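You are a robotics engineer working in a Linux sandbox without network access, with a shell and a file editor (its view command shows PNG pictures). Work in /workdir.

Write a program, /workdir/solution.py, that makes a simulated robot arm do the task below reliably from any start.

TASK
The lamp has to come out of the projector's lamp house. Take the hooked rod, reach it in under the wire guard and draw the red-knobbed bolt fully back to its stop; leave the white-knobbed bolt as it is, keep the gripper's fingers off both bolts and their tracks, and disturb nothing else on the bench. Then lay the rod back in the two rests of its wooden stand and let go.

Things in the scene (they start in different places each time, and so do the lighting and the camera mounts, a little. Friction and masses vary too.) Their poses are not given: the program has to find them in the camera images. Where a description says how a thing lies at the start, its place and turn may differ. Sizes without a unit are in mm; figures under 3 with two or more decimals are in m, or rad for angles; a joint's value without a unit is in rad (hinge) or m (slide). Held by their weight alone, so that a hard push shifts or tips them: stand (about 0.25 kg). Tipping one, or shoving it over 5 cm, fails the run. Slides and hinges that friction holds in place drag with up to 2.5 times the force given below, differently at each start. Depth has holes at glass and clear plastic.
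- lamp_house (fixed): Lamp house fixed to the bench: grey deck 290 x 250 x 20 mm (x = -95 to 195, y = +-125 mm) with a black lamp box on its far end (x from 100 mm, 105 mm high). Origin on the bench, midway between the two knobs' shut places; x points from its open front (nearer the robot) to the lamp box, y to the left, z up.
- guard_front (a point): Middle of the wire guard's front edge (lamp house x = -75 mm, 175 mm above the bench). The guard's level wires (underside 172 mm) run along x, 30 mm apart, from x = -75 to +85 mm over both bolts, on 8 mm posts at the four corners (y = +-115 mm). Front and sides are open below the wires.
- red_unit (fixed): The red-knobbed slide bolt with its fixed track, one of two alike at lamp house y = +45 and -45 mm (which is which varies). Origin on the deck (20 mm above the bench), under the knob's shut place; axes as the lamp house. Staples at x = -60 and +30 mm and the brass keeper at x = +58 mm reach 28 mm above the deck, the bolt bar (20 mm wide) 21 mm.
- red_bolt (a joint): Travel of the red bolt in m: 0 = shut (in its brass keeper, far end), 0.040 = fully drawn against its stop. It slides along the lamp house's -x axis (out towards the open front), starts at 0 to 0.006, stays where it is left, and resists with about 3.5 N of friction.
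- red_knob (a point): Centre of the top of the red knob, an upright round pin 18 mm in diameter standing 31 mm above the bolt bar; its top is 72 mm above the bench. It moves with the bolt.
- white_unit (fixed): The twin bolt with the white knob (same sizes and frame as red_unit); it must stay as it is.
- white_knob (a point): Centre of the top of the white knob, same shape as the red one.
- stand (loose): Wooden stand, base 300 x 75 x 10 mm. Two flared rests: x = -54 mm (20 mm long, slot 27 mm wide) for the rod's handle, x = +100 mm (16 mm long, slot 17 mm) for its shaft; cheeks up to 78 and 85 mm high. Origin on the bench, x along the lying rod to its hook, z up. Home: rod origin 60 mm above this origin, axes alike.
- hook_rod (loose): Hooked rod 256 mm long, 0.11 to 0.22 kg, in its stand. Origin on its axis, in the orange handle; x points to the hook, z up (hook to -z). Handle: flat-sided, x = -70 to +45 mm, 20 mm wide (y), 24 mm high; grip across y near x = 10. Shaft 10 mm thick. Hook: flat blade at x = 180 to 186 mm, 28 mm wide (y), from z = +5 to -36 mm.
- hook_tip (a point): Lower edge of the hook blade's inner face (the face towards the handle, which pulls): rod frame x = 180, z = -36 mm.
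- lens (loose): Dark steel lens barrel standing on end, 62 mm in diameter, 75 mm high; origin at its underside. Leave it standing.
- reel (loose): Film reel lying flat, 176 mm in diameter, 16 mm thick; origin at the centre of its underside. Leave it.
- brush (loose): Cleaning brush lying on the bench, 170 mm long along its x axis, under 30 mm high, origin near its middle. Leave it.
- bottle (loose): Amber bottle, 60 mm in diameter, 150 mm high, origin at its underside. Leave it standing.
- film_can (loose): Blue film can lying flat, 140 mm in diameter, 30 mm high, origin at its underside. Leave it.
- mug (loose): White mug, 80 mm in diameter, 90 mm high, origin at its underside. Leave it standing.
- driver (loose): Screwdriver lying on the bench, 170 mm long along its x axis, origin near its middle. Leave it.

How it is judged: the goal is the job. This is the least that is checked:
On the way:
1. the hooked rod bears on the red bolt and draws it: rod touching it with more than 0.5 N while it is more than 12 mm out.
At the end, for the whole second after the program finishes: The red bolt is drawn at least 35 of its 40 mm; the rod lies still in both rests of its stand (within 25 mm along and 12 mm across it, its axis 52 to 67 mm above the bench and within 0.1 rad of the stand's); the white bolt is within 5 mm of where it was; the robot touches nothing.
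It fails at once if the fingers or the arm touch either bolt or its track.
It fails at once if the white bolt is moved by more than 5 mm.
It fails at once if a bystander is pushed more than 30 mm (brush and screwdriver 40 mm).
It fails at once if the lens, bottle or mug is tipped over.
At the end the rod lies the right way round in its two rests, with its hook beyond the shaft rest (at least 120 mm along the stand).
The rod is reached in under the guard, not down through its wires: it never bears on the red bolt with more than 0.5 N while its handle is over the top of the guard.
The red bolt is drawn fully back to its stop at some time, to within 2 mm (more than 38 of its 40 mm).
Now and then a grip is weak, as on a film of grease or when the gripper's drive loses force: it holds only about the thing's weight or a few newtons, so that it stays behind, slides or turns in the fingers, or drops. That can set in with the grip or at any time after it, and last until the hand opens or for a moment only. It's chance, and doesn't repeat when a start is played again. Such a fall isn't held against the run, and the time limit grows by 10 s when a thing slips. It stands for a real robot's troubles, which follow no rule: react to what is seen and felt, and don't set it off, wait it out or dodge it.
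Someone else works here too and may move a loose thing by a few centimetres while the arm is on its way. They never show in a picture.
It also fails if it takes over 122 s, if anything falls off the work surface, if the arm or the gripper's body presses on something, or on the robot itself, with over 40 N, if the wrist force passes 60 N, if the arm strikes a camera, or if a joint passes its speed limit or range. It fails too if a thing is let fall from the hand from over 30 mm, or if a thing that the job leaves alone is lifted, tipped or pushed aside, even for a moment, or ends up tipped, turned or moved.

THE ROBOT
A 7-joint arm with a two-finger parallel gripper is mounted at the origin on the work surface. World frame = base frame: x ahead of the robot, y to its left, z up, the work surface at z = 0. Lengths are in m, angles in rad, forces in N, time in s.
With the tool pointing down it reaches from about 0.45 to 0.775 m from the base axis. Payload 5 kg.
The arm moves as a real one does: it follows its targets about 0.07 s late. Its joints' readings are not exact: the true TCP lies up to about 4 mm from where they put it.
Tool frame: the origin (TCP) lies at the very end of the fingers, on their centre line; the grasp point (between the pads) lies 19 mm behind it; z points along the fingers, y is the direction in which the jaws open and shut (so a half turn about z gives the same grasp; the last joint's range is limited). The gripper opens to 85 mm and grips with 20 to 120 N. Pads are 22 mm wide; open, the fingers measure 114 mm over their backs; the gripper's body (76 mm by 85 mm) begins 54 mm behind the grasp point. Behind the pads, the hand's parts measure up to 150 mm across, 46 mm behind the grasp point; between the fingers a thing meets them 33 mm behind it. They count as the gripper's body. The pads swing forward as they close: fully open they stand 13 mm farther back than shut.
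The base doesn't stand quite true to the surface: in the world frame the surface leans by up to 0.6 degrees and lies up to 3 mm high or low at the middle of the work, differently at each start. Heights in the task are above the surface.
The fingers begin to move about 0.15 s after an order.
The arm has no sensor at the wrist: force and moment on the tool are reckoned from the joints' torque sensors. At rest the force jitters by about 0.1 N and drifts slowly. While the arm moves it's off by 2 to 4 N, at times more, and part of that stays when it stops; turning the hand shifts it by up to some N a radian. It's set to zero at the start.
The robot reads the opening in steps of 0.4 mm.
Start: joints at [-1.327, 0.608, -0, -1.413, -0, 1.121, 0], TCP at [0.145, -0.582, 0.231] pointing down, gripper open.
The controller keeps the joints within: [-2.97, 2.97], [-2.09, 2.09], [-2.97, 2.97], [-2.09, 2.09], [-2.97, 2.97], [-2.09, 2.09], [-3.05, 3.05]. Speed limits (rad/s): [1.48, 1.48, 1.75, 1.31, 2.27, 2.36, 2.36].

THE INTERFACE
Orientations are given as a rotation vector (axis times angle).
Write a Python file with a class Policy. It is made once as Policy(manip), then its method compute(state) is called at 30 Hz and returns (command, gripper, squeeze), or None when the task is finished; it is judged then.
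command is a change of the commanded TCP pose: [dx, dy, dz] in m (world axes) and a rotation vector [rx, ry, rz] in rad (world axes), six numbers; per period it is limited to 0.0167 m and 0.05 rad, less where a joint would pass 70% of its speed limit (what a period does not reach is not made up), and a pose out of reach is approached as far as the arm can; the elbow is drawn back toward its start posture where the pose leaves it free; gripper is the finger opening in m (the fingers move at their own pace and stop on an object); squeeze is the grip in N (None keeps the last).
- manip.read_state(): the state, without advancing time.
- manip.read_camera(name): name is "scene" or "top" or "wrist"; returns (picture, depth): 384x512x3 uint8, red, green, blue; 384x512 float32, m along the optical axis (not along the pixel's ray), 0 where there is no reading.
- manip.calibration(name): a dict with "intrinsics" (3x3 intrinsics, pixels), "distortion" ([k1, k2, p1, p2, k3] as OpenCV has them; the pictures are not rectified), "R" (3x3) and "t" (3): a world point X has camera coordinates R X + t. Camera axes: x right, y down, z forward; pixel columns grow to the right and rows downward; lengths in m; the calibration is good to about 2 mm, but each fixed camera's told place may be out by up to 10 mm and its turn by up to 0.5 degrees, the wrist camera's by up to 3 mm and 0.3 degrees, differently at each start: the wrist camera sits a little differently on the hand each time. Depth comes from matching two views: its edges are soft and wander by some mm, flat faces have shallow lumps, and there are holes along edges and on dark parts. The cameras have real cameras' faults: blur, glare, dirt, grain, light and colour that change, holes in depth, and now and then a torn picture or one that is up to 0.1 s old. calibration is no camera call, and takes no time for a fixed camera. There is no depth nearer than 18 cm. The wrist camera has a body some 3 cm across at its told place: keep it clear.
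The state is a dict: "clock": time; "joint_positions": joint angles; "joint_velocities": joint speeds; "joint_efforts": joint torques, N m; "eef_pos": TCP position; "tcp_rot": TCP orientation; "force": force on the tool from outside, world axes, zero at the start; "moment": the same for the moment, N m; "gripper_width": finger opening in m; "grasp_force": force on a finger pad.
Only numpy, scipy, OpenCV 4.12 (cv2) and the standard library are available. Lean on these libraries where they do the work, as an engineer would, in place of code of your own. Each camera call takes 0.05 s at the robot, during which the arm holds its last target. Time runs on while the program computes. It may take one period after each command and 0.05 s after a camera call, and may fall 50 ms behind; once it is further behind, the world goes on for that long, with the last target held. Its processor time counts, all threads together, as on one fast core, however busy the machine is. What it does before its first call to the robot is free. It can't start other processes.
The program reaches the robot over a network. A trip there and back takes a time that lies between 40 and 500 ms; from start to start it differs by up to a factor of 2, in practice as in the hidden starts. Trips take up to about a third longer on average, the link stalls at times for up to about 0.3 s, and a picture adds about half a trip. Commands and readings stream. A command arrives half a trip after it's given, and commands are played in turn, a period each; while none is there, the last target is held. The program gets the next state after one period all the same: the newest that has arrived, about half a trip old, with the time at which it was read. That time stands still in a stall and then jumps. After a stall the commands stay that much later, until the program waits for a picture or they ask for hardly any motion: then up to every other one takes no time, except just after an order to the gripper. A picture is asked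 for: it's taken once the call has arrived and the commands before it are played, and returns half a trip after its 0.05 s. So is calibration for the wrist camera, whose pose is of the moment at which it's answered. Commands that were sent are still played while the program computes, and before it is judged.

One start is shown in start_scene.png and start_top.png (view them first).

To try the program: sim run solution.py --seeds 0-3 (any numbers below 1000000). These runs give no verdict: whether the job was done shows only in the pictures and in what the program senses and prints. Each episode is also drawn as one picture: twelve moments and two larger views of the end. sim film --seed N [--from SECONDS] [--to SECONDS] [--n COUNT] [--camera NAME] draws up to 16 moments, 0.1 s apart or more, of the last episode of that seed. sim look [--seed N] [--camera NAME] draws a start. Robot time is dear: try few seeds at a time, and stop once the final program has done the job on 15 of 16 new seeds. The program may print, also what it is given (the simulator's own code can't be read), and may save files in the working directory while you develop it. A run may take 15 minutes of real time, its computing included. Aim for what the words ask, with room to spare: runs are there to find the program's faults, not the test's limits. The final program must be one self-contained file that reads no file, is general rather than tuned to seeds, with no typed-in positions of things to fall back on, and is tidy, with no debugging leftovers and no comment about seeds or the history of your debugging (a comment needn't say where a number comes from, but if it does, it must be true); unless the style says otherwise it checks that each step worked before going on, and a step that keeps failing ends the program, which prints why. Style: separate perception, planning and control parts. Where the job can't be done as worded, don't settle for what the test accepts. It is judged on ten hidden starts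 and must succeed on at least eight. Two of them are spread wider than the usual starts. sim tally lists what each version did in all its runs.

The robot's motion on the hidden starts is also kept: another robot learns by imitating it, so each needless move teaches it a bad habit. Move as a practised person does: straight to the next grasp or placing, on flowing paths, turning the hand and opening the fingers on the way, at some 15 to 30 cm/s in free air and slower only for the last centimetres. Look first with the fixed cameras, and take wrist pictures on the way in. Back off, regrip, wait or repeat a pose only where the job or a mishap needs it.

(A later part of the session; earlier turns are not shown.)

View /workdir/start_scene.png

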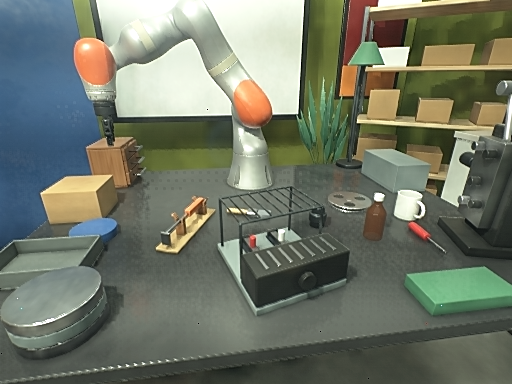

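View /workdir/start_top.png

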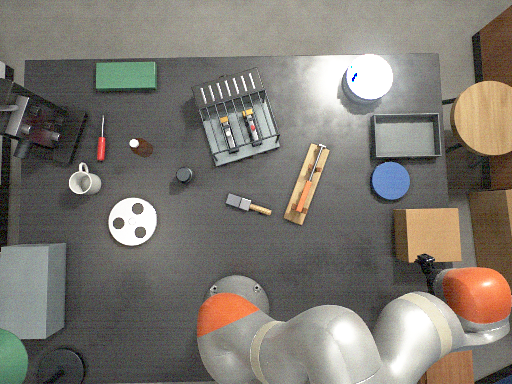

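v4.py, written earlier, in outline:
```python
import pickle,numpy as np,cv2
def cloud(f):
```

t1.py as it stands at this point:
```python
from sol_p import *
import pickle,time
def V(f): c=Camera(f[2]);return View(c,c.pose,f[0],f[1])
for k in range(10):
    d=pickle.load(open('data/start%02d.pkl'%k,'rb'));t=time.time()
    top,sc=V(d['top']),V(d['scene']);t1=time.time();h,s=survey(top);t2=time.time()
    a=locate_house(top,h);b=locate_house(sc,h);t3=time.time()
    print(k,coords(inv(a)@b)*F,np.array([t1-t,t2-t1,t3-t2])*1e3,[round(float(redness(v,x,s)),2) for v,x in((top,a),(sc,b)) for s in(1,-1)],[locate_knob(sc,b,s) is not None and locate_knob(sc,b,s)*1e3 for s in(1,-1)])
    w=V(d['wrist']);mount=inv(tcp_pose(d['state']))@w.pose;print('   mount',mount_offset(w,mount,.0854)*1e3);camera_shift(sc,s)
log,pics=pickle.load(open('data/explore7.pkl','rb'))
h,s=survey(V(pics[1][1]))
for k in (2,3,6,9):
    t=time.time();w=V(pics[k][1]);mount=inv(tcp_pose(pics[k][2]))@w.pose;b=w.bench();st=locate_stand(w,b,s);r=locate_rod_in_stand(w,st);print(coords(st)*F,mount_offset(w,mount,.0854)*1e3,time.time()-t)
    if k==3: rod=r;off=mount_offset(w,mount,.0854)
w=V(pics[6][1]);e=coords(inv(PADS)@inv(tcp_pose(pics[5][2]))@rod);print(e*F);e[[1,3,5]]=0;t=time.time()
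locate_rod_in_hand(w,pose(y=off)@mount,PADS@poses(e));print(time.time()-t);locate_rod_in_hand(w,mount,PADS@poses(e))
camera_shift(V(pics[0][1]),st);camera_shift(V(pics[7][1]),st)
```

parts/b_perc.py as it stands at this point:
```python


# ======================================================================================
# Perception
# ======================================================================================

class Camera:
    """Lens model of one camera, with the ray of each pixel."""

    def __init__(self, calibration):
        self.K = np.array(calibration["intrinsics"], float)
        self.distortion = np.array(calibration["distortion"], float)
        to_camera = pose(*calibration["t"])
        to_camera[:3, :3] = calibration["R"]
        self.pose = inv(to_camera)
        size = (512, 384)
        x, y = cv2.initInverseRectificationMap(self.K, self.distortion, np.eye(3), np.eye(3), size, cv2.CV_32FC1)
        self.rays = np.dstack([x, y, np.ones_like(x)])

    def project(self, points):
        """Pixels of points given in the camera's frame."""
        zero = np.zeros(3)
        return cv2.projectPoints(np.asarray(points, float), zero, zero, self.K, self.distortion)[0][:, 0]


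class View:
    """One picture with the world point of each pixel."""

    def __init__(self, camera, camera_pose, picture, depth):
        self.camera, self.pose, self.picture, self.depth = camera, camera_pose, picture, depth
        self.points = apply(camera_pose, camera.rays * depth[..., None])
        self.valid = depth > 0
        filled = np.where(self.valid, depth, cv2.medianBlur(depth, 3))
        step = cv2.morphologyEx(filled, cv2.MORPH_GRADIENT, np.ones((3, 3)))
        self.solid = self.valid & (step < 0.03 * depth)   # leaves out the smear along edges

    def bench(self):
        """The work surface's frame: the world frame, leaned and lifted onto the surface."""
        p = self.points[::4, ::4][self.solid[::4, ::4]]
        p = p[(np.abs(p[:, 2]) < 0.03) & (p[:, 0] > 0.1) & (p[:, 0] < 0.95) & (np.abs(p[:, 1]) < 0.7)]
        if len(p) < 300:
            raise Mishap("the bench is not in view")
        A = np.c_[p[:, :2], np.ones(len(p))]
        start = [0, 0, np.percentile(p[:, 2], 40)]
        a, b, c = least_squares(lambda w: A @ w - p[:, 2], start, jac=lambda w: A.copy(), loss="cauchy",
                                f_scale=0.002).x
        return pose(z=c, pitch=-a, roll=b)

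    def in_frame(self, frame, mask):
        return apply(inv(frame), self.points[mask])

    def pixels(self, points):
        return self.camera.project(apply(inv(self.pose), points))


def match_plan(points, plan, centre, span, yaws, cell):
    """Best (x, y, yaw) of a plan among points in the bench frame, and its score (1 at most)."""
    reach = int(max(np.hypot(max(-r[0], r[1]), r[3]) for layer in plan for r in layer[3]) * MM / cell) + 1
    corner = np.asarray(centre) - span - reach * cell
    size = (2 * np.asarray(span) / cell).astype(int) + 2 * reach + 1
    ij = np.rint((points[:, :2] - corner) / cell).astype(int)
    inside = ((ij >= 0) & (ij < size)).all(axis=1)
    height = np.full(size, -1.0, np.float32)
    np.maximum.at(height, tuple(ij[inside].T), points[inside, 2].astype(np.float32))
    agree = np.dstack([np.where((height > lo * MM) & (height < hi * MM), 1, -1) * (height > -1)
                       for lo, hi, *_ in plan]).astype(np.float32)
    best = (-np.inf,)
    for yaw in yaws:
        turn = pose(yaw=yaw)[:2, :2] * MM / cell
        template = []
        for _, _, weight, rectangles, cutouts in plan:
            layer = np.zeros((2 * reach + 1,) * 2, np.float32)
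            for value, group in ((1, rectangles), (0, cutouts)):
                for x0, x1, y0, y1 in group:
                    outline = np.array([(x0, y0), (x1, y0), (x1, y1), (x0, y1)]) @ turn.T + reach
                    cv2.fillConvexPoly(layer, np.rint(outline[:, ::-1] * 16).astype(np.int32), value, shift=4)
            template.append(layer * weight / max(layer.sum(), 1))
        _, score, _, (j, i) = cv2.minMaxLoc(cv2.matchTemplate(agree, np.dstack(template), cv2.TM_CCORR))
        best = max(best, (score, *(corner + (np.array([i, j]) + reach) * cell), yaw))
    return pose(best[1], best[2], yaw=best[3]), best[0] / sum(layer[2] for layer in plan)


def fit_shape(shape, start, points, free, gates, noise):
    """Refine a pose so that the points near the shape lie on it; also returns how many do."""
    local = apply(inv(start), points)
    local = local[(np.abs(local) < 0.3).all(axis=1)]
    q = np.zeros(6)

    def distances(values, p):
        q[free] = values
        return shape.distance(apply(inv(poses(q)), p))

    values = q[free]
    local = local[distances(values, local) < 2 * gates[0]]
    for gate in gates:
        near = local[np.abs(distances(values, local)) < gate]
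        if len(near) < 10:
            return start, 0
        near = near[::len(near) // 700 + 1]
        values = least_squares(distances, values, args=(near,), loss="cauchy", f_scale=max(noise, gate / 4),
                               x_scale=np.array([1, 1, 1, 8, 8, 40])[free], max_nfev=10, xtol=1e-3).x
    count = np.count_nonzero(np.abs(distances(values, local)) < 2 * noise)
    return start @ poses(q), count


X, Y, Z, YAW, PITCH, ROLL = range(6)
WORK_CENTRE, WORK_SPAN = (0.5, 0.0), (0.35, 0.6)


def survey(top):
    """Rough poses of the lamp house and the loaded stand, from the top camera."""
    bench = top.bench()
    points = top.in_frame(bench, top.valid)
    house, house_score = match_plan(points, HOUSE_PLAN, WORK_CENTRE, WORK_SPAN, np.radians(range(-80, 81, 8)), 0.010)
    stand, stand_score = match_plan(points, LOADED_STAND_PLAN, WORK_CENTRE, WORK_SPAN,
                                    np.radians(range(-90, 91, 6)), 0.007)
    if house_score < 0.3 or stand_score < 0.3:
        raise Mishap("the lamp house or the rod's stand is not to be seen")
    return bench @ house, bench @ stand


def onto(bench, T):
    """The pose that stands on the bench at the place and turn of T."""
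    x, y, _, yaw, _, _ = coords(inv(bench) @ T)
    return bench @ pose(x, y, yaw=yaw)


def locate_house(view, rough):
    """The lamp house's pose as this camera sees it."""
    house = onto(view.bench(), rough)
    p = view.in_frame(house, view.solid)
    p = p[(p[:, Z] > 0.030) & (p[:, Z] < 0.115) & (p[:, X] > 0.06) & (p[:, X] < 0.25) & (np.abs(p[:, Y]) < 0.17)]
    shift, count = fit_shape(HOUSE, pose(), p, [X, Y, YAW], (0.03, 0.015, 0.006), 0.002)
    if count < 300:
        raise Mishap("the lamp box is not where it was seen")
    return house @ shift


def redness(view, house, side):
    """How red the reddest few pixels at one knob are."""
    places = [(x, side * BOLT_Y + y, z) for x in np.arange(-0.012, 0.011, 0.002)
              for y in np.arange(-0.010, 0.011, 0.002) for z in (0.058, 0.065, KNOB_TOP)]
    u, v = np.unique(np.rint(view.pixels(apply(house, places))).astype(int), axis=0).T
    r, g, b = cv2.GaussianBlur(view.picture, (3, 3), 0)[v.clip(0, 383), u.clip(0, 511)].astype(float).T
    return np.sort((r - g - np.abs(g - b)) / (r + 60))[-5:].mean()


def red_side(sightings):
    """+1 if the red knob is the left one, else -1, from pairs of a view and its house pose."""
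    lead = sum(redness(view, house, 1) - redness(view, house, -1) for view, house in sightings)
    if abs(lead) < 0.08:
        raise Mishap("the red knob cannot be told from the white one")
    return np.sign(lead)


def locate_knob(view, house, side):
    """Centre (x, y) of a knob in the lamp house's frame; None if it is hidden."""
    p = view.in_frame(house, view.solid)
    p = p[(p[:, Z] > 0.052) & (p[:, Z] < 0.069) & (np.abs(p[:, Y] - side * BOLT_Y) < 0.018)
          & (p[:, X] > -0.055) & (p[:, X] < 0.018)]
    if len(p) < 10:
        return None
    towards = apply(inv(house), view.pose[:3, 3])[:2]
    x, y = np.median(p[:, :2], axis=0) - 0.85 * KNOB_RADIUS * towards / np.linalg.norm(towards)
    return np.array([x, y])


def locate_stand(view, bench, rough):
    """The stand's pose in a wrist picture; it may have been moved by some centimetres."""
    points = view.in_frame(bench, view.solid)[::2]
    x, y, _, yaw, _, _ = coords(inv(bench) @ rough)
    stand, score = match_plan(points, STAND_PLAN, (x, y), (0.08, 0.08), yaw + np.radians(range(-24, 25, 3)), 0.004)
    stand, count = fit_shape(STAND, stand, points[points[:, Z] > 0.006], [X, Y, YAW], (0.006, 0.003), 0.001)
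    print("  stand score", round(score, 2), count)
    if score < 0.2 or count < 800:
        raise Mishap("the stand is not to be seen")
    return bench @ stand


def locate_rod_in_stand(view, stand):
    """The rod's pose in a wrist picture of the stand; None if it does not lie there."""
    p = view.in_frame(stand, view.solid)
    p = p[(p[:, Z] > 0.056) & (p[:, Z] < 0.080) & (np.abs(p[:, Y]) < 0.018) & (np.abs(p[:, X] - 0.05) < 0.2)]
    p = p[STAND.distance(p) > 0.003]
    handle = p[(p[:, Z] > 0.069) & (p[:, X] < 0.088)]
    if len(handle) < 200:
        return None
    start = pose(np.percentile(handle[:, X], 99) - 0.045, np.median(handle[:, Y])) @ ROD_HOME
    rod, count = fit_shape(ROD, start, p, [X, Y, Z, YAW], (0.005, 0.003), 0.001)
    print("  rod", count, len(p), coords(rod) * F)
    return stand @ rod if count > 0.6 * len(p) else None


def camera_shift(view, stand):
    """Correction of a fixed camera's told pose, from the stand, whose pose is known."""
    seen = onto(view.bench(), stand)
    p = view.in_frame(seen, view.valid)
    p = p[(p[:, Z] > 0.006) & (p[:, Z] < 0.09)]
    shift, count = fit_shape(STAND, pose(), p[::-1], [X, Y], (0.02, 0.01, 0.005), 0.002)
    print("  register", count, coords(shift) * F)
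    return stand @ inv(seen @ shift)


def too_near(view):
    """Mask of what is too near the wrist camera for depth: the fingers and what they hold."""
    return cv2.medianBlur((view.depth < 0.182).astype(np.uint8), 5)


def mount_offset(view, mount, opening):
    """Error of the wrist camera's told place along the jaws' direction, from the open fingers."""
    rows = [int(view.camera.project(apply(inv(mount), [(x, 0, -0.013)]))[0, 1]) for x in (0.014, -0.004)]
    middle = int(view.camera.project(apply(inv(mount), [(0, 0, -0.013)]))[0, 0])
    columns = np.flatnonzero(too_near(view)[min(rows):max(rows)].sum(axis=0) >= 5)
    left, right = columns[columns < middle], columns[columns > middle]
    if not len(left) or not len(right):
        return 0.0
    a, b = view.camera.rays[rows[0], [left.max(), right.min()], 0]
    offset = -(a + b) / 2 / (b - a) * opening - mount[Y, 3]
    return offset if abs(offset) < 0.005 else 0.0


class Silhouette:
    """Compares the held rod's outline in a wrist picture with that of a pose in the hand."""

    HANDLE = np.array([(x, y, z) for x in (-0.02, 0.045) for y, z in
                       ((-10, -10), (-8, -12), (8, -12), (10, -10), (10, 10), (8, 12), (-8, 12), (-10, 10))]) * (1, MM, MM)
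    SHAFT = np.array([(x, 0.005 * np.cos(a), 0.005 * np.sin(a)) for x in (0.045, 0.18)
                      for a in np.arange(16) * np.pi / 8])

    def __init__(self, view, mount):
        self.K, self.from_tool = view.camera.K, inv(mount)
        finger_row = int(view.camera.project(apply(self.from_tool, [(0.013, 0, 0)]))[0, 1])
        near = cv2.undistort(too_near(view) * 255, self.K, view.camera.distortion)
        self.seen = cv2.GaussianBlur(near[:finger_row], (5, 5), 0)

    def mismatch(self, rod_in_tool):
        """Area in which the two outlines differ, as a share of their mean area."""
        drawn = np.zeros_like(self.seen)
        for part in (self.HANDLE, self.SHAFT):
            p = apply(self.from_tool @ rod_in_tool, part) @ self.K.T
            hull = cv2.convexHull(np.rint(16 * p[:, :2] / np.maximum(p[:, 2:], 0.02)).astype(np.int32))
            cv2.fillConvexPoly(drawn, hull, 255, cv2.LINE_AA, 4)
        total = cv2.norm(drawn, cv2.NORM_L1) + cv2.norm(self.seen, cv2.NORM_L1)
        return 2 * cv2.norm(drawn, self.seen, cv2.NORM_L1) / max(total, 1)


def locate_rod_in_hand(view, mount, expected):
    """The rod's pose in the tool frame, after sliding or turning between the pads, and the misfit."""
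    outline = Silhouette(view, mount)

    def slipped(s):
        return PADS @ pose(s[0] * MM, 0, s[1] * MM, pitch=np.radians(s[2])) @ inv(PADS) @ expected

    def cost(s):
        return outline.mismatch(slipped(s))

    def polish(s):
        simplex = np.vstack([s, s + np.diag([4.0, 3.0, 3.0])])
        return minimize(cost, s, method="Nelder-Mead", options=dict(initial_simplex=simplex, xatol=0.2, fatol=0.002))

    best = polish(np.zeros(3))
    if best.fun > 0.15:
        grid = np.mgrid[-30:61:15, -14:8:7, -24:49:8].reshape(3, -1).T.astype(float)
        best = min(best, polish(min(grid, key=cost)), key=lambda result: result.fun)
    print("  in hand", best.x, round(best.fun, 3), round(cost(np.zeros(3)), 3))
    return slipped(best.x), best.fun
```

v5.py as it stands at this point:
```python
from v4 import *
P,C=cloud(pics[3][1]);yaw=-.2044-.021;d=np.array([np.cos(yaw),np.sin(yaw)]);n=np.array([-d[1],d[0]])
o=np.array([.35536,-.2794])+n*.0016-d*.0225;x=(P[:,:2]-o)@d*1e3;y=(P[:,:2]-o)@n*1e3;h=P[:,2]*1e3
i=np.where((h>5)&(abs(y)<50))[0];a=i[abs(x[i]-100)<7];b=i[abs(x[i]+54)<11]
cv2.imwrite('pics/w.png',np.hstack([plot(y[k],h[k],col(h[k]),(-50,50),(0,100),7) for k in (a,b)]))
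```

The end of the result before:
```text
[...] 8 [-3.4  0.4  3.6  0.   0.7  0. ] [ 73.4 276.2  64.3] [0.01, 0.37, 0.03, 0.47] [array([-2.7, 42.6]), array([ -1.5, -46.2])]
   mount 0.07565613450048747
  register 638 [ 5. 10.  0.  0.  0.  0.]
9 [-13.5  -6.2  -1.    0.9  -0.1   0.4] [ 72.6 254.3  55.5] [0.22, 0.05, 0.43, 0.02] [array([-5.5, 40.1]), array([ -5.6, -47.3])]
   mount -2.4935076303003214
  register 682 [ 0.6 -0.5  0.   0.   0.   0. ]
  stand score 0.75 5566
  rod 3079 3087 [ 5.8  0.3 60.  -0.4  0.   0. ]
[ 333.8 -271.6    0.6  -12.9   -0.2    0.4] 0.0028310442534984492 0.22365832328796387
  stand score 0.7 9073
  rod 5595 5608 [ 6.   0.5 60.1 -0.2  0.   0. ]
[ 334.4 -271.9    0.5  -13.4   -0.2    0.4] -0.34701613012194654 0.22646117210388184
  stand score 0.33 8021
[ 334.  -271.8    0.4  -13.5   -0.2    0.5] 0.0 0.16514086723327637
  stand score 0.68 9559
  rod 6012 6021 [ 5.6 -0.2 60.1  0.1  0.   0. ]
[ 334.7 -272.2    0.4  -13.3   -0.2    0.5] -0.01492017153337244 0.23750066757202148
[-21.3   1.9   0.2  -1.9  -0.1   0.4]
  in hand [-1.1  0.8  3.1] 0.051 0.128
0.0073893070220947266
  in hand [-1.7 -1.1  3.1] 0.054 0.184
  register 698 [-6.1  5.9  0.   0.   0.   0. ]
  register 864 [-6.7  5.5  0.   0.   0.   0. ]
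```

```bash
cd /workdir; python3 - <<'E'
s=open('parts/b_perc.py').read()
s=s.replace('''        raise Mishap("the lamp box is not where it was seen")
    return house @ shift
''','''        raise Mishap("the lamp box is not where it was seen")
    p = view.in_frame(house @ shift, view.valid)
    lid = p[(np.abs(p[:, Z] - 0.1) < 0.02) & (np.abs(p[:, X] - 0.15) < 0.035) & (np.abs(p[:, Y]) < 0.15)]
    return house @ shift @ pose(y=np.percentile(lid[:, Y], (2, 98)).mean())
''')
open('parts/b_perc.py','w').write(s)
E
cat parts/a_head.py parts/b_perc.py > sol_p.py; cat >> t1.py <<'E'
from v4 import plot,col
v=V(pics[7][1]);v=View(v.camera,camera_shift(V(pics[0][1]),st)@v.pose,v.picture,v.depth)
r=tcp_pose(pics[7][2])@PADS@poses(e);out=[]
for m in (v.valid,v.solid):
    p=v.in_frame(r,m)*1e3;p=p[(abs(p[:,1])<40)&(abs(p[:,2])<60)&(p[:,0]>0)&(p[:,0]<220)]
    q=p[p[:,0]>170]
    out.append(np.hstack([plot(p[:,0],p[:,2],col(p[:,1]*2+50)*0,(0,220),(-60,60),4),plot(q[:,1],q[:,2],col((q[:,0]-170)*5),(-40,40),(-60,60),4)]))
cv2.imwrite('pics/w.png',np.vstack(out))
E
python3 t1.py | grep '^[0-9] '
```

View /workdir/pics/w.png

```text
0 [-3.6  3.8  2.6 -1.5  0.4  0. ] [ 90.1 265.7  90.6] [-0.0, 0.43, -0.0, 0.44] [array([-4.1, 38.4]), array([ -0.5, -49.5])]
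1 [ 10.2 -36.6  -1.7   3.1  -0.2  -0.2] [ 76.8 271.   69.4] [0.0, 0.4, 0.0, 0.33] [array([-0.8, 52. ]), array([ -2.1, -37.1])]
2 [ -0.1   4.7 -12.3   1.   -0.1   0.2] [ 70.  267.6  71.2] [0.01, 0.42, 0.01, 0.5] [array([-3.8, 47.1]), array([ -3.1, -40.4])]
3 [-9.9 -2.8 -9.   2.   0.4  0.3] [ 74.4 261.7  67.9] [0.05, 0.46, 0.0, 0.42] [array([-3.4, 41.9]), array([ -4.5, -48.9])]
4 [ 1.3 -6.8 14.8  1.2  0.2  0.1] [ 75.9 246.4  77.1] [0.02, 0.43, 0.02, 0.34] [array([-6.2, 50.2]), array([ -4.7, -40.1])]
5 [  2.9 -10.9   3.9   1.6   0.2  -0.2] [ 79.6 260.5  65.1] [0.26, 0.0, 0.52, 0.06] [array([-4.4, 50.7]), array([ -5.8, -40.2])]
6 [ 11.1   6.8 -13.4  -0.9  -0.3  -0.3] [ 66.9 231.7  65.3] [0.45, 0.02, 0.47, 0.01] [array([-1.1, 48.1]), array([ -3.4, -39.7])]
7 [ 0.8 10.6 -2.6 -4.8 -0.2  0.4] [ 75.3 257.8  76.1] [0.38, 0.07, 0.4, 0.03] [array([-7.5, 51. ]), array([ -6.3, -38. ])]
8 [-3.4  7.6  3.6  0.   0.7  0. ] [ 67.5 249.3  87.2] [0.01, 0.37, 0.03, 0.47] [array([-2.7, 42.7]), array([ -1.5, -46. ])]
9 [-13.4  -5.2  -1.1   0.9  -0.1   0.4] [ 86.1 274.6  68.9] [0.25, 0.05, 0.43, 0.01] [array([-5.5, 47.8]), array([ -5.6, -39.7])]
```

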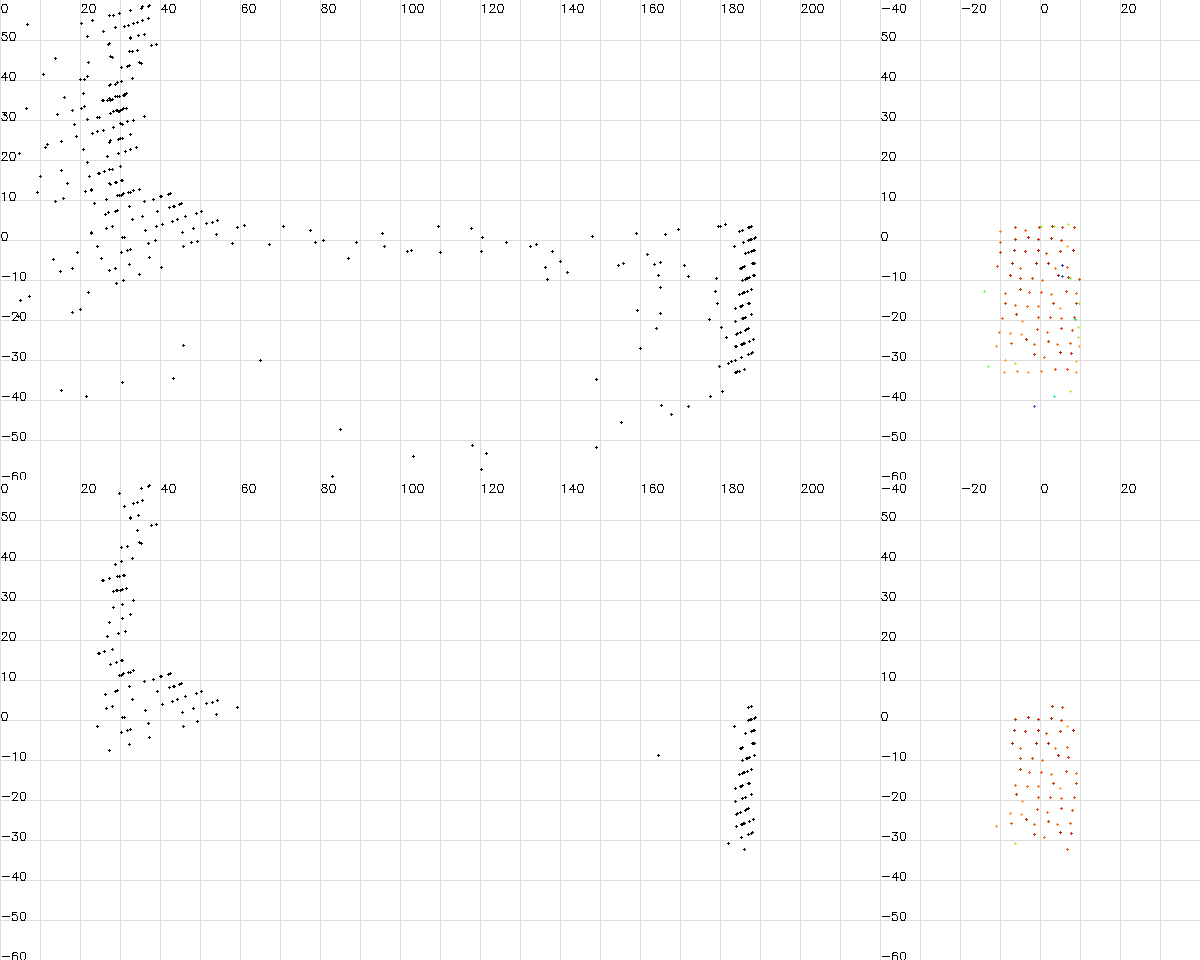

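```bash
cd /workdir; python3 - <<'E'
s=open('parts/b_perc.py').read()
s=s.replace("(np.abs(p[:, Z] - 0.1) < 0.02) & (np.abs(p[:, X] - 0.15) < 0.035) & (np.abs(p[:, Y]) < 0.15)]","(np.abs(p[:, Z] - 0.105) < 0.008) & (np.abs(p[:, X] - 0.15) < 0.035) & (np.abs(p[:, Y]) < 0.18)]").replace("(2, 98)","(0.5, 99.5)")
s=s.replace("def locate_stand(",'''def locate_hook(view, house, rod):
    """The hook's tip in the lamp house's frame, sought near that of `rod`; None if not seen."""
    p = view.in_frame(house, view.valid)
    p = apply(inv(rod) @ house, p[(p[:, Z] > KNOB_TOP + 0.004) & (p[:, Z] < 0.155) & (p[:, X] < 0.07)])
    p = p[(np.abs(p - (0.186, 0, -0.016)) < (0.03, 0.03, 0.045)).all(axis=1)]
    if len(p) < 25:
        return None
    face = np.abs(p[:, None, X] - p[None, :, X]) < 0.0035
    p = p[face[face.sum(axis=1).argmax()]]
    if len(p) < 25:
        return None
    left, right = np.percentile(p[:, Y], (98, 2))
    y = (left + right) / 2 if left - right > 0.016 else np.clip(0, left - 0.011, right + 0.011)
    tip = (np.median(p[:, X]) - 0.006, y, np.percentile(p[:, Z], 2) - 0.003)
    print("  hook", len(p), (left - right) * 1e3, np.array(tip) * 1e3)
    return apply(inv(house) @ rod, tip)


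def locate_stand(''')
open('parts/b_perc.py','w').write(s)
E
cat > parts/c_plan.py <<'E'


# ======================================================================================
# Planning
# ======================================================================================

SHOULDER = np.array([0, 0, 0.36])
WRIST = pose(z=-0.299)                # the wrist's centre in the tool frame
MIN_REACH = 0.424                     # shoulder to wrist; the elbow's limit is met at 0.412
FAST, BRISK, SLOW, TURN_RATE = 0.26, 0.15, 0.06, 0.8
GRIP_X = 0.008                        # where the handle is gripped
LOOK_HEIGHT = 0.170                   # of the grasp point: the rests are then within the depth range
CARRY_HEIGHT = 0.100                  # of the hook's tip: over the rests, the lens and the knobs
HOVER_HEIGHT, PULL_HEIGHT = KNOB_TOP + 0.016, 0.055


def lean_for_reach(q, tool):
    """Dips each pose until the wrist lies far enough out for the elbow to reach it."""
    extra = np.radians(np.arange(0, 46, 3))
    trials = np.repeat(q[:, None], len(extra), axis=1)
    trials[..., PITCH] += extra
    wrists = (poses(trials.reshape(-1, 6)) @ (tool @ WRIST)[:, 3])[:, :3]
    reach = np.linalg.norm(wrists - SHOULDER, axis=1).reshape(len(q), -1)
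    leaned = q.copy()
    leaned[:, PITCH] += [np.interp(MIN_REACH, r, extra) for r in np.maximum.accumulate(reach, axis=1)]
    return leaned


def plan_path(start, frame, legs, blend=0.4):
    """TCP poses, one a period, that take a frame fixed to the hand through legs of (pose, speed).

    Corners are rounded and speeds ramped over `blend` seconds.
    """
    tool = inv(frame)
    corners = np.array([coords(start @ frame)] + [coords(T) for T, _ in legs])
    corners[:, 3:] = np.unwrap(corners[:, 3:], axis=0)
    corners[1:] = lean_for_reach(corners[1:], tool)
    steps = 12
    q = np.vstack([corners[:1]] + [np.linspace(a, b, steps + 1)[1:] for a, b in zip(corners, corners[1:])])
    q[1:] = lean_for_reach(q[1:], tool)
    T = poses(q)
    travel = np.max([np.linalg.norm(np.diff((T @ point)[:, :3, 3], axis=0), axis=1)
                     for point in (np.eye(4), tool)], axis=0)
    durations = np.maximum(travel / np.repeat([speed for _, speed in legs], steps),
                           np.linalg.norm(np.diff(q[:, 3:], axis=0), axis=1) / TURN_RATE)
    times = np.r_[0, np.cumsum(durations + 1e-6)]
    half = max(round(blend * RATE / 2), 1)
    ticks = np.arange(2 - half, np.ceil(times[-1] * RATE) + half) / RATE
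    q = np.column_stack([np.interp(ticks, times, column) for column in q.T])
    window = np.hanning(2 * half + 1)
    return poses(ndimage.convolve1d(q, window / window.sum(), axis=0, mode="nearest")) @ tool


def raised(T, height):
    return pose(z=height) @ T


def legs_to_look(pads, rod):
    """From the open hand's place to above the rod's handle, staying high until it is near."""
    look = raised(rod @ pose(GRIP_X + 0.02), LOOK_HEIGHT + 0.01 - rod[Z, 3])
    a, b = coords(pads), coords(look)
    distance = np.linalg.norm(b[:2] - a[:2])
    if distance < 0.15 or a[Z] < b[Z]:
        return [(look, FAST)]
    via = b + (a - b) * 0.12 / distance
    via[Z] = a[Z] - 0.01
    return [(poses(via), FAST), (look, FAST)]


def legs_to_grasp(rod):
    grasp = rod @ pose(GRIP_X)
    return [(raised(grasp, 0.055), FAST), (raised(grasp, 0.012), BRISK), (grasp, SLOW * 1.5)]


def way_round_post(house, tip, lane):
    """Poses for the hook between the guard's mouth at `lane` and a place outside, nearest first."""
    x, y, _, yaw, _, _ = coords(inv(house) @ tip)
    side = np.sign(y - lane)
    front = GUARD_FRONT - 0.040
    way = [house @ pose(GUARD_FRONT - 0.005, lane + side * 0.010, CARRY_HEIGHT)]
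    if abs(y) > GUARD_SIDE - 0.03:
        if abs(lane - side * GUARD_SIDE) > 0.1:
            way.append(house @ pose(front + 0.01, lane + side * 0.055, CARRY_HEIGHT, yaw=0.1 * yaw))
        else:
            way.append(house @ pose(front + 0.005, side * (GUARD_SIDE - 0.035), CARRY_HEIGHT, yaw=0.1 * yaw))
        if x > front:
            way.append(house @ pose(front, side * (GUARD_SIDE + 0.02), CARRY_HEIGHT + 0.005, yaw=0.35 * yaw))
    else:
        way.append(house @ pose(front, lane + side * 0.02, CARRY_HEIGHT, yaw=0.1 * yaw))
    return way


def legs_to_hover(house, tip, knob):
    """In through the guard's open front until the hook hangs above the knob."""
    way = way_round_post(house, tip, knob[Y])[::-1]
    return [(T, FAST) for T in way] + [(house @ pose(*knob, HOVER_HEIGHT), BRISK)]


def legs_to_draw(house, knob, end_x):
    """Over the knob, down behind it and back with it."""
    behind = knob[X] + KNOB_RADIUS
    return [(house @ pose(behind + 0.009, knob[Y], HOVER_HEIGHT - 0.004), 0.1),
            (house @ pose(behind + 0.008, knob[Y], PULL_HEIGHT), 0.1),
            (house @ pose(end_x, knob[Y], PULL_HEIGHT), SLOW)]


def legs_out_of_guard(house, tip, goal):
    """Off the knob, up, out through the guard's front and on to the goal."""
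    x, y = coords(inv(house) @ tip)[:2]
    legs = [(house @ pose(x + 0.005, y, PULL_HEIGHT + 0.003), SLOW), (house @ pose(x + 0.006, y, CARRY_HEIGHT), BRISK)]
    return legs + [(T, FAST) for T in way_round_post(house, goal, y)] + [(goal, FAST)]
E
cat > parts/d_ctrl.py <<'E'


# ======================================================================================
# Control
# ======================================================================================

OPEN, NARROW, SHUT = 0.085, 0.065, 0.0
SQUEEZE = 60.0
HANDLE_WIDTHS = (0.016, 0.027)


class Arm:
    """Turns paths into commands. Its moves are generators that yield one command a period."""

    def __init__(self, manip):
        self.manip = manip
        self.cameras = {name: Camera(manip.calibration(name)) for name in ("top", "scene", "wrist")}
        self.state = manip.read_state()
        self.target = tcp_pose(self.state)
        self.mount = inv(self.target) @ self.cameras["wrist"].pose
        self.opening, self.squeeze = OPEN, SQUEEZE
        self.holding = False
        self.idle = 99

    @property
    def force(self):
        return np.array(self.state["force"])

    @property
    def width(self):
        return self.state["gripper_width"]

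    def send(self, T):
        turn = Rotation.from_matrix(T[:3, :3] @ self.target[:3, :3].T).as_rotvec()
        command = np.r_[T[:3, 3] - self.target[:3, 3], turn]
        self.idle = 0 if np.abs(command).max() > 1e-6 else self.idle + 1
        self.target = T
        yield command, self.opening, self.squeeze
        if self.holding and self.width < HANDLE_WIDTHS[0] - 0.004:
            self.holding = False
            raise Mishap("the rod has left the fingers")

    def pause(self, periods):
        for _ in range(periods):
            yield from self.send(self.target)

    def move(self, frame, legs, limit=20.0, blend=0.4):
        """Follows the legs; if the hand meets more than `limit` newtons, eases off and stops."""
        free = self.force
        for T in plan_path(self.target, frame, legs, blend):
            yield from self.send(T)
            if np.linalg.norm(self.force - free) > limit:
                yield from self.ease_off()
                raise Mishap("the hand met something on its way")

    def ease_off(self):
        """Returns to where the last reading was taken."""
        for T in plan_path(self.target, PADS, [(tcp_pose(self.state) @ PADS, FAST)], 0.1):
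            yield from self.send(T)

    def feel_along(self, frame, goal, resistance, lead=0.0015):
        """Creeps until `resistance(force, distance left)` is true; returns whether it was.

        The target is never more than `lead` ahead of the last reading, so that neither the
        link's delay nor a stall can drive the stiff arm far into a stop.
        """
        path = list(plan_path(self.target, frame, [(goal, 0.012)], 0))
        direction = goal[:3, 3] - (self.target @ frame)[:3, 3]
        direction /= np.linalg.norm(direction)
        for _ in range(8 * RATE):
            reached = (tcp_pose(self.state) @ frame)[:3, 3]
            left = (goal[:3, 3] - reached) @ direction
            if resistance(self.force, left):
                return True
            if left < 0.0005:
                break
            ahead = ((self.target @ frame)[:3, 3] - reached) @ direction
            yield from self.send(path.pop(0) if path and ahead < lead else self.target)
        return False

    def look(self, name):
        """A picture with the arm at rest."""
        yield from self.pause(max(3 - self.idle, 0))
        picture, depth = self.manip.read_camera(name)
        self.state = self.manip.read_state()
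        measured = tcp_pose(self.state)
        if np.linalg.norm(measured[:3, 3] - self.target[:3, 3]) > 0.002:
            print("  resync", coords(inv(self.target) @ measured) * F)
            self.target = measured
        camera = self.cameras[name]
        return View(camera, self.target @ self.mount if name == "wrist" else camera.pose, picture, depth)

    def order_fingers(self, opening):
        self.opening = opening
        self.holding = False
        yield from self.pause(1)

    def wait_for(self, condition, seconds):
        for _ in range(int(seconds * RATE)):
            if condition():
                return True
            yield from self.pause(1)
        return False
E
cat > parts/e_job.py <<'E'


class Job:
    def __init__(self, manip):
        self.arm = Arm(manip)

    def run(self):
        arm = self.arm
        top = yield from arm.look("top")
        self.house, self.stand = survey(top)
        yield from arm.move(PADS, legs_to_look(arm.target @ PADS, self.stand @ ROD_HOME))
        view = yield from arm.look("wrist")
        off = mount_offset(view, arm.mount, arm.width)
        arm.mount = pose(y=off) @ arm.mount
        view = View(view.camera, arm.target @ arm.mount, view.picture, view.depth)
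        bench = view.bench()
        stand = locate_stand(view, bench, self.stand)
        print("  mount", off * 1e3, "stand", coords(stand) * F, "from top", coords(inv(self.stand) @ stand) * F)
        rod = locate_rod_in_stand(view, stand)
        arm.opening = NARROW
        yield from arm.move(PADS, legs_to_grasp(rod))
        yield from arm.order_fingers(SHUT)
        scene = yield from arm.look("scene")
        shift = camera_shift(scene, stand)
        top_house = locate_house(top, self.house)
        seen = locate_house(scene, top_house)
        side = red_side([(top, top_house), (scene, seen)])
        knob = locate_knob(scene, seen, side)
        house = onto(bench, shift @ seen)
        print("  house", coords(house) * F, "from top", coords(inv(top_house) @ house) * F, side, knob * 1e3, locate_knob(scene, seen, -side))
        yield from arm.wait_for(lambda: arm.state["grasp_force"] > 10, 1.5)
        print("  grip", arm.width, arm.state["grasp_force"], arm.state["clock"])
        arm.holding = True
        q = coords(inv(arm.target @ PADS) @ rod)
        q[[Y, YAW, ROLL]] = 0
        held = PADS @ poses(q)
        yield from arm.move(held, [(raised(rod, 0.02), BRISK), (raised(rod, LOOK_HEIGHT - 0.06), FAST)])
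        view = yield from arm.look("wrist")
        seen_held, fit = locate_rod_in_hand(view, arm.mount, held)
        if abs(coords(inv(held) @ seen_held)[PITCH]) > 0.12 or fit > 0.2:
            raise Mishap("slipped at lift")
        yield from arm.move(held @ TIP, legs_to_hover(house, arm.target @ held @ TIP, knob))
        scene = yield from arm.look("scene")
        tip = locate_hook(scene, seen, seen @ inv(house) @ arm.target @ held)
        if tip is None:
            raise Mishap("no hook")
        error = tip - (inv(house) @ arm.target @ held @ TIP)[:3, 3]
        print("  hook error", error * 1e3, coords(inv(house) @ arm.target @ held) * F, arm.state["clock"])
        if np.abs(error).max() > 0.012:
            raise Mishap("hook off")
        house = house @ pose(*-error)
        stop = KNOB_RADIUS - BOLT_TRAVEL
        free = arm.force
        back = house[:3, X]
        yield from arm.move(held @ TIP, legs_to_draw(house, knob, stop + 0.004), limit=25, blend=0.25)
        hist = []
        def resistance(force, left):
            hist.append(((force - free) @ back, left))
            return (force - free) @ back > 18
        met = yield from arm.feel_along(held @ TIP, house @ pose(stop - 0.008, knob[Y], PULL_HEIGHT), resistance)
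        print("  stop", met, [(round(float(f), 1), round(float(l * 1e3 - 8), 1)) for f, l in hist[::2]], arm.state["clock"])
        if not met:
            raise Mishap("no stop")
        goal = raised(stand @ ROD_HOME, LOOK_HEIGHT - 0.06) @ TIP
        yield from arm.move(held @ TIP, legs_out_of_guard(house, arm.target @ held @ TIP, goal), limit=45)
        view = yield from arm.look("wrist")
        seen2, fit = locate_rod_in_hand(view, arm.mount, seen_held)
        if abs(coords(inv(seen_held) @ seen2)[PITCH]) > 0.08 or fit > 0.2:
            raise Mishap("slipped on return")
        s2 = locate_stand(view, view.bench(), stand)
        print("  stand moved", coords(inv(stand) @ s2) * F)
        home = s2 @ ROD_HOME
        yield from arm.move(held, [(raised(home, 0.05), FAST), (raised(home, 0.014), BRISK), (raised(home, 0.0015), SLOW)])
        yield from arm.order_fingers(NARROW)
        scene = yield from arm.look("scene")
        print("  knob", locate_knob(scene, seen, side) * 1e3)
        yield from arm.wait_for(lambda: arm.width > 0.03, 1.5)
        yield from arm.move(PADS, [(raised(arm.target @ PADS, LOOK_HEIGHT - 0.06), FAST)])
        view = yield from arm.look("wrist")
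        s3 = locate_stand(view, view.bench(), s2)
        print("  stand moved", coords(inv(s2) @ s3) * F)
        locate_rod_in_stand(view, s3)


class Policy:
    def __init__(self, manip):
        self.job = Job(manip)
        self.steps = self.job.run()

    def compute(self, state):
        self.job.arm.state = state
        return next(self.steps, None)
E
cat > parts/z_debug.py <<'E'

import pickle as _pk, os as _os, time as _time, traceback as _tb
_Policy=Policy
class _Tap:
    def __init__(s,m): s.m=m; s.pics=[]; s.cal={}; s.owner=None
    def read_state(s): return s.m.read_state()
    def calibration(s,n): s.cal[n]=s.m.calibration(n); return s.cal[n]
    def read_camera(s,n):
        f=s.m.read_camera(n); a=s.owner.job.arm; s.pics.append((n,f,s.m.read_state(),a.target.copy(),a.mount.copy())); return f
class Policy:
    def __init__(s,m):
        s.tap=_Tap(m); s.p=_Policy(s.tap); s.tap.owner=s.p; s.log=[]; s.tail=None; s.name='data/run_%d.pkl'%(_time.time_ns()//1000%10**10)
    def compute(s,st):
        a=s.p.job.arm
        if s.tail is None:
            try: r=s.p.compute(st)
            except Exception as e:
                print('EXC',st['clock'],repr(e) if isinstance(e,Mishap) else _tb.format_exc()); s.tail=10
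        if s.tail is not None:
            s.tail-=1; r=(np.zeros(6),a.opening,None)
            if s.tail==0:
                for n in('wrist','scene','top'): s.tap.read_camera(n)
                r=None
        s.log.append((st,a.target.copy(),a.opening))
        if r is None:
            _pk.dump((s.log,s.tap.pics,s.tap.cal),open(s.name,'wb')); q=np.array([l[0]['joint_positions'] for l in s.log]); print(s.name,'q4',q[:,3].min().round(3))
        return r
E
cat > build.sh <<'E'
cat parts/[a-e]_*.py > solution.py; cat solution.py parts/z_debug.py > dbg.py
E
sh build.sh; cat > t2.py <<'E'
from solution import *
import time
house=pose(.562,-.003,0,.25);stand=pose(.384,-.3,0,-.1);held=PADS@pose(-GRIP_X)
start=raised(stand@ROD_HOME,.11)@inv(held);t=time.time()
P=plan_path(start,held@TIP,legs_to_hover(house,start@held@TIP,np.array([-.003,.045])));print(time.time()-t)
for T in P[::3]: print(coords(inv(house)@T@held@TIP)*F,np.linalg.norm((T@WRIST)[:3,3]-SHOULDER).round(3))
E
python3 t2.py
```

```text
0.0029850006103515625
[ -76.9 -305.4  134.   -20.     0.    -0. ] 0.502
[ -77.7 -301.6  133.3  -19.8    0.2    0. ] 0.5
[ -81.  -287.1  130.9  -18.7    1.2    0. ] 0.493
[ -86.2 -263.7  126.9  -16.9    2.7    0. ] 0.482
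[ -91.8 -238.7  122.6  -15.     4.3    0. ] 0.47
[ -97.4 -213.7  118.4  -13.     5.9    0. ] 0.458
[-103.  -188.6  114.1  -11.1    7.4    0. ] 0.447
[-108.5 -163.6  109.9   -9.2    9.1   -0. ] 0.436
[-112.4 -138.4  106.4   -7.5   10.8    0. ] 0.428
[-112.9 -112.8  104.2   -6.2   12.9   -0. ] 0.424
[-111.2  -86.9  103.1   -5.1   15.1    0. ] 0.424
[-109.1  -61.   102.    -4.1   16.9   -0. ] 0.424
[-106.7  -35.2  101.    -3.    18.5   -0. ] 0.424
[-101.7  -10.2  100.3   -2.    19.3   -0. ] 0.424
[-91.7  12.8 100.   -1.   19.   -0. ] 0.424
[-78.7  29.4  99.3  -0.3  17.8  -0. ] 0.424
[-64.6  36.6  97.6  -0.   16.    0. ] 0.424
[-50.   38.9  95.3   0.   13.9  -0. ] 0.424
[-35.6  40.8  93.1  -0.   11.8  -0. ] 0.424
[-21.5  42.6  90.9  -0.    9.7  -0. ] 0.424
[-9.7 44.1 89.  -0.   7.9 -0. ] 0.424
[-3.9 44.9 88.1 -0.   7.  -0. ] 0.424
[-3.  45.  88.  -0.   6.9 -0. ] 0.424
```

```bash
cd /workdir; sim run dbg.py --seeds 8-8
```

```text
seed 8: stopped at 11.98 s: the force at the wrist passed 60 N (11.98 s, 0.77 s of it while the program computed)
  peaks (forces smoothed over 0.04 s; joint_speed as a share of its limit): {'wrist_N': 60.83, 'joint_speed': 0.49}
  printed:
      stand score 0.7 8896
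      mount -0.011963137618111602 stand [ 427.6 -325.5    3.6  -14.1    0.    -0.3] from top [-4.1  7.8 -2.8 -2.1 -0.1 -0.2]
      rod 5255 5260 [ 1.4  0.2 59.6 -0.2  0.   0. ]
      register 845 [7.1 3.8 0.  0.  0.  0. ]
      house [610.9 128.    1.3  -7.3   0.1  -0.3] from top [ 0.   3.2 -4.   0.2 -0.1 -0.2] 1.0 [-1.6 46.3] [-0. -0.]
      grip 0.019062000000000003 58.56622517108917 5.7333
      in hand [-1.5 -2.1 -0.9] 0.044 0.061
      hook 81 23.699606304940364 [180.8   0.  -36.4]
      hook error [ 0.8  0.  -0.4] [-181.6   46.3  124.    -0.     0.    -0. ] 10.8417
seed 8 drawn, picture: /workdir/pics/film_12_8.png
1 run
```

```bash
cd /workdir; sim film --seed 8 --from 10.6 --to 12 --n 6 --camera scene; sim film --seed 8 --from 10.6 --to 12 --n 6 --camera wrist; ls pics
```

View /workdir/pics/film_12_8.png

```text
picture: /workdir/pics/part_0_8.png
picture: /workdir/pics/part_1_8.png
all_scene.png
all_top.png
d.png
film_11_7.png
film_12_8.png
part_0_8.png
part_1_8.png
w.png
```

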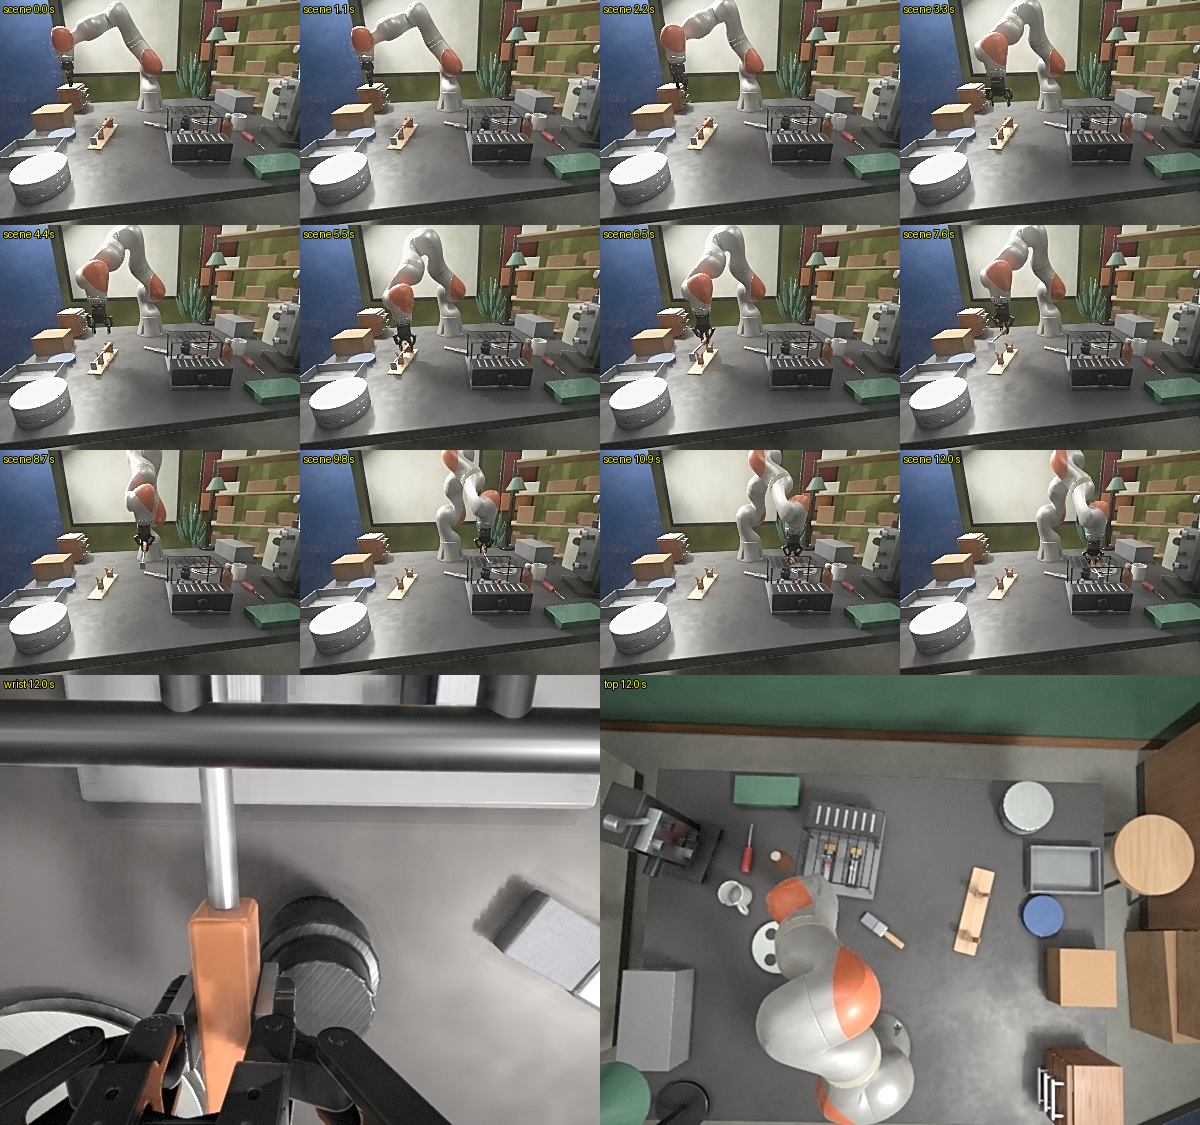

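```bash
cd /workdir; python3 - <<'E'
s=open('parts/c_plan.py').read()
s=s.replace("HOVER_HEIGHT, PULL_HEIGHT = KNOB_TOP + 0.016, 0.055\n","HOVER_HEIGHT, PULL_HEIGHT = KNOB_TOP + 0.016, 0.055\nDIP = np.radians(7)                   # hook down, so that the fingers pass over the lens during the pull\n")
s=s.replace('def way_round_post','''def hook_at(house, x, y, z, yaw=0.0):
    return house @ pose(x, y, z, yaw, DIP)


def way_round_post''')
a,b=s.split('def way_round_post');b=b.replace("house @ pose(","hook_at(house, ")
open('parts/c_plan.py','w').write(a+'def way_round_post'+b)
s=open('parts/e_job.py').read()
s=s.replace("house @ pose(stop - 0.008,","hook_at(house, stop - 0.008,")
open('parts/e_job.py','w').write(s)
s=open('parts/z_debug.py').read()
s=s.replace("s.pics.append((n,f,s.m.read_state(),a.target.copy(),a.mount.copy()))","s.put(('pic',n,f,s.m.read_state(),a.target.copy(),a.mount.copy()))")
s=s.replace("s.owner=None\n","s.owner=None; s.name='data/run_%d.pkl'%(_time.time_ns()//1000%10**10); s.f=open(s.name,'wb'); print(s.name)\n    def put(s,x): _pk.dump(x,s.f); s.f.flush()\n")
s=s.replace("return s.cal[n]","s.put(('cal',n,s.cal[n])); return s.cal[n]")
s=s.replace("s.log.append((st,a.target.copy(),a.opening))","s.log.append((st,a.target.copy(),a.opening)); s.tap.put(('st',)+s.log[-1])")
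s=s.replace("_pk.dump((s.log,s.tap.pics,s.tap.cal),open(s.name,'wb')); ","").replace("print(s.name,'q4'","print('q4'")
open('parts/z_debug.py','w').write(s)
E
sh build.sh; sim run dbg.py --seeds 8-8
```

```text
seed 8: ran (8.55 s, 0.7 s of it while the program computed)
  peaks (forces smoothed over 0.04 s; joint_speed as a share of its limit): {'wrist_N': 5.82, 'joint_speed': 0.27}
  printed:
    data/run_8395330673.pkl
      stand score 0.68 8874
      mount -0.13412987723989897 stand [ 428.  -325.4    3.6  -14.2    0.    -0.3] from top [-3.7  8.  -2.8 -2.2 -0.1 -0.1]
      rod 5269 5275 [ 1.   0.2 59.6 -0.2  0.   0. ]
      register 843 [6.5 4.4 0.  0.  0.  0. ]
    EXC 4.8833 Traceback (most recent call last):
      File "/workdir/dbg.py", line 727, in compute
        try: r=s.p.compute(st)
               ~~~~~~~~~~~^^^^
      File "/workdir/dbg.py", line 710, in compute
        return next(self.steps, None)
      File "/workdir/dbg.py", line 648, in run
        print("  house", coords(house) * F, "from top", coords(inv(top_house) @ house) * F, side, knob * 1e3, locate_knob(scene, seen, -side))
                                                                                                  ~~~~~^~~~~
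    TypeError: unsupported operand type(s) for *: 'NoneType' and 'float'
    
    q4 -1.687
seed 8 drawn, picture: /workdir/pics/film_13_8.png
1 run
```

```bash
cd /workdir; python3 - <<'E'
s=open('parts/b_perc.py').read()
s=s.replace("def locate_hook(",'''def centre_on_knobs(view, house):
    """The lamp house's pose, shifted sideways to agree with the knobs that can be seen."""
    knobs = {side: locate_knob(view, house, side) for side in (1, -1)}
    errors = [knob[Y] - side * BOLT_Y for side, knob in knobs.items() if knob is not None]
    print("  knobs", [k is not None and k * 1e3 for k in knobs.values()])
    return house @ pose(y=np.mean(errors)) if errors else house


def locate_hook(''')
open('parts/b_perc.py','w').write(s)
s=open('parts/e_job.py').read()
s=s.replace("seen = locate_house(scene, top_house)","seen = centre_on_knobs(scene, locate_house(scene, top_house))").replace("knob = locate_knob(scene, seen, side)","knob = np.array([0, side * BOLT_Y])").replace(", knob * 1e3, locate_knob(scene, seen, -side))",")").replace('print("  knob", locate_knob(scene, seen, side) * 1e3)','centre_on_knobs(scene, seen)')
open('parts/e_job.py','w').write(s)
E
sh build.sh; sim run dbg.py --seeds 8-9
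```

```text
seed 8: ran (13.87 s, 0.65 s of it while the program computed)
  peaks (forces smoothed over 0.04 s; joint_speed as a share of its limit): {'wrist_N': 5.93, 'joint_speed': 0.41}
  printed:
    data/run_8420099139.pkl
      stand score 0.68 8871
      mount -0.15552816701047342 stand [ 427.5 -325.5    3.6  -14.2    0.    -0.3] from top [-4.2  7.8 -2.6 -2.2 -0.1 -0.2]
      rod 5282 5293 [ 1.4 -0.  59.6  0.   0.   0. ]
      register 794 [22.2  3.7  0.   0.   0.   0. ]
      knobs [array([-1. , 46.2]), array([ -5. , -43.6])]
      house [596.4 133.4   1.2  -7.3   0.1  -0.3] from top [-12.3   5.6  -3.8   0.7  -0.1  -0.2] 1.0
      grip 0.019062000000000003 58.55850398540497 5.575
      in hand [-1.1 -0.5  0.1] 0.049 0.059
      hook 58 21.453844790357827 [165.1   1.8 -51.6]
      hook error [-16.7   1.8 -13.6] [-174.3   45.   145.7    0.     7.     0. ] 10.675
    EXC 10.175 Mishap('hook off')
    q4 -2.057
seed 9: ran (9.54 s, 0.67 s of it while the program computed)
  peaks (forces smoothed over 0.04 s; joint_speed as a share of its limit): {'wrist_N': 8.52, 'joint_speed': 0.36}
  printed:
    data/run_8420092688.pkl
      stand score 0.72 8919
      mount -2.6393710959876184 stand [ 380.8 -282.     3.4  -21.4   -0.1   -0.4] from top [-11.3  -9.5   2.    2.6  -0.3   0. ]
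      rod 5225 5231 [ 2.9 -0.6 59.7 -0.1  0.   0. ]
      register 694 [-6.2  1.6  0.   0.   0.   0. ]
      knobs [array([-4.8, 47. ]), array([ -5.5, -42.4])]
      house [ 585.3 -121.8    2.3   13.7    0.1   -0.4] from top [-10.3  -4.6   2.8   0.9  -0.3  -0.1] 1.0
      grip 0.019415 32.866623401641846 5.525
    EXC 6.3833 Mishap('the hand met something on its way')
    q4 -1.882
seed 8 drawn, picture: /workdir/pics/film_15_8.png
seed 9 drawn, picture: /workdir/pics/film_15_9.png
2 run
```

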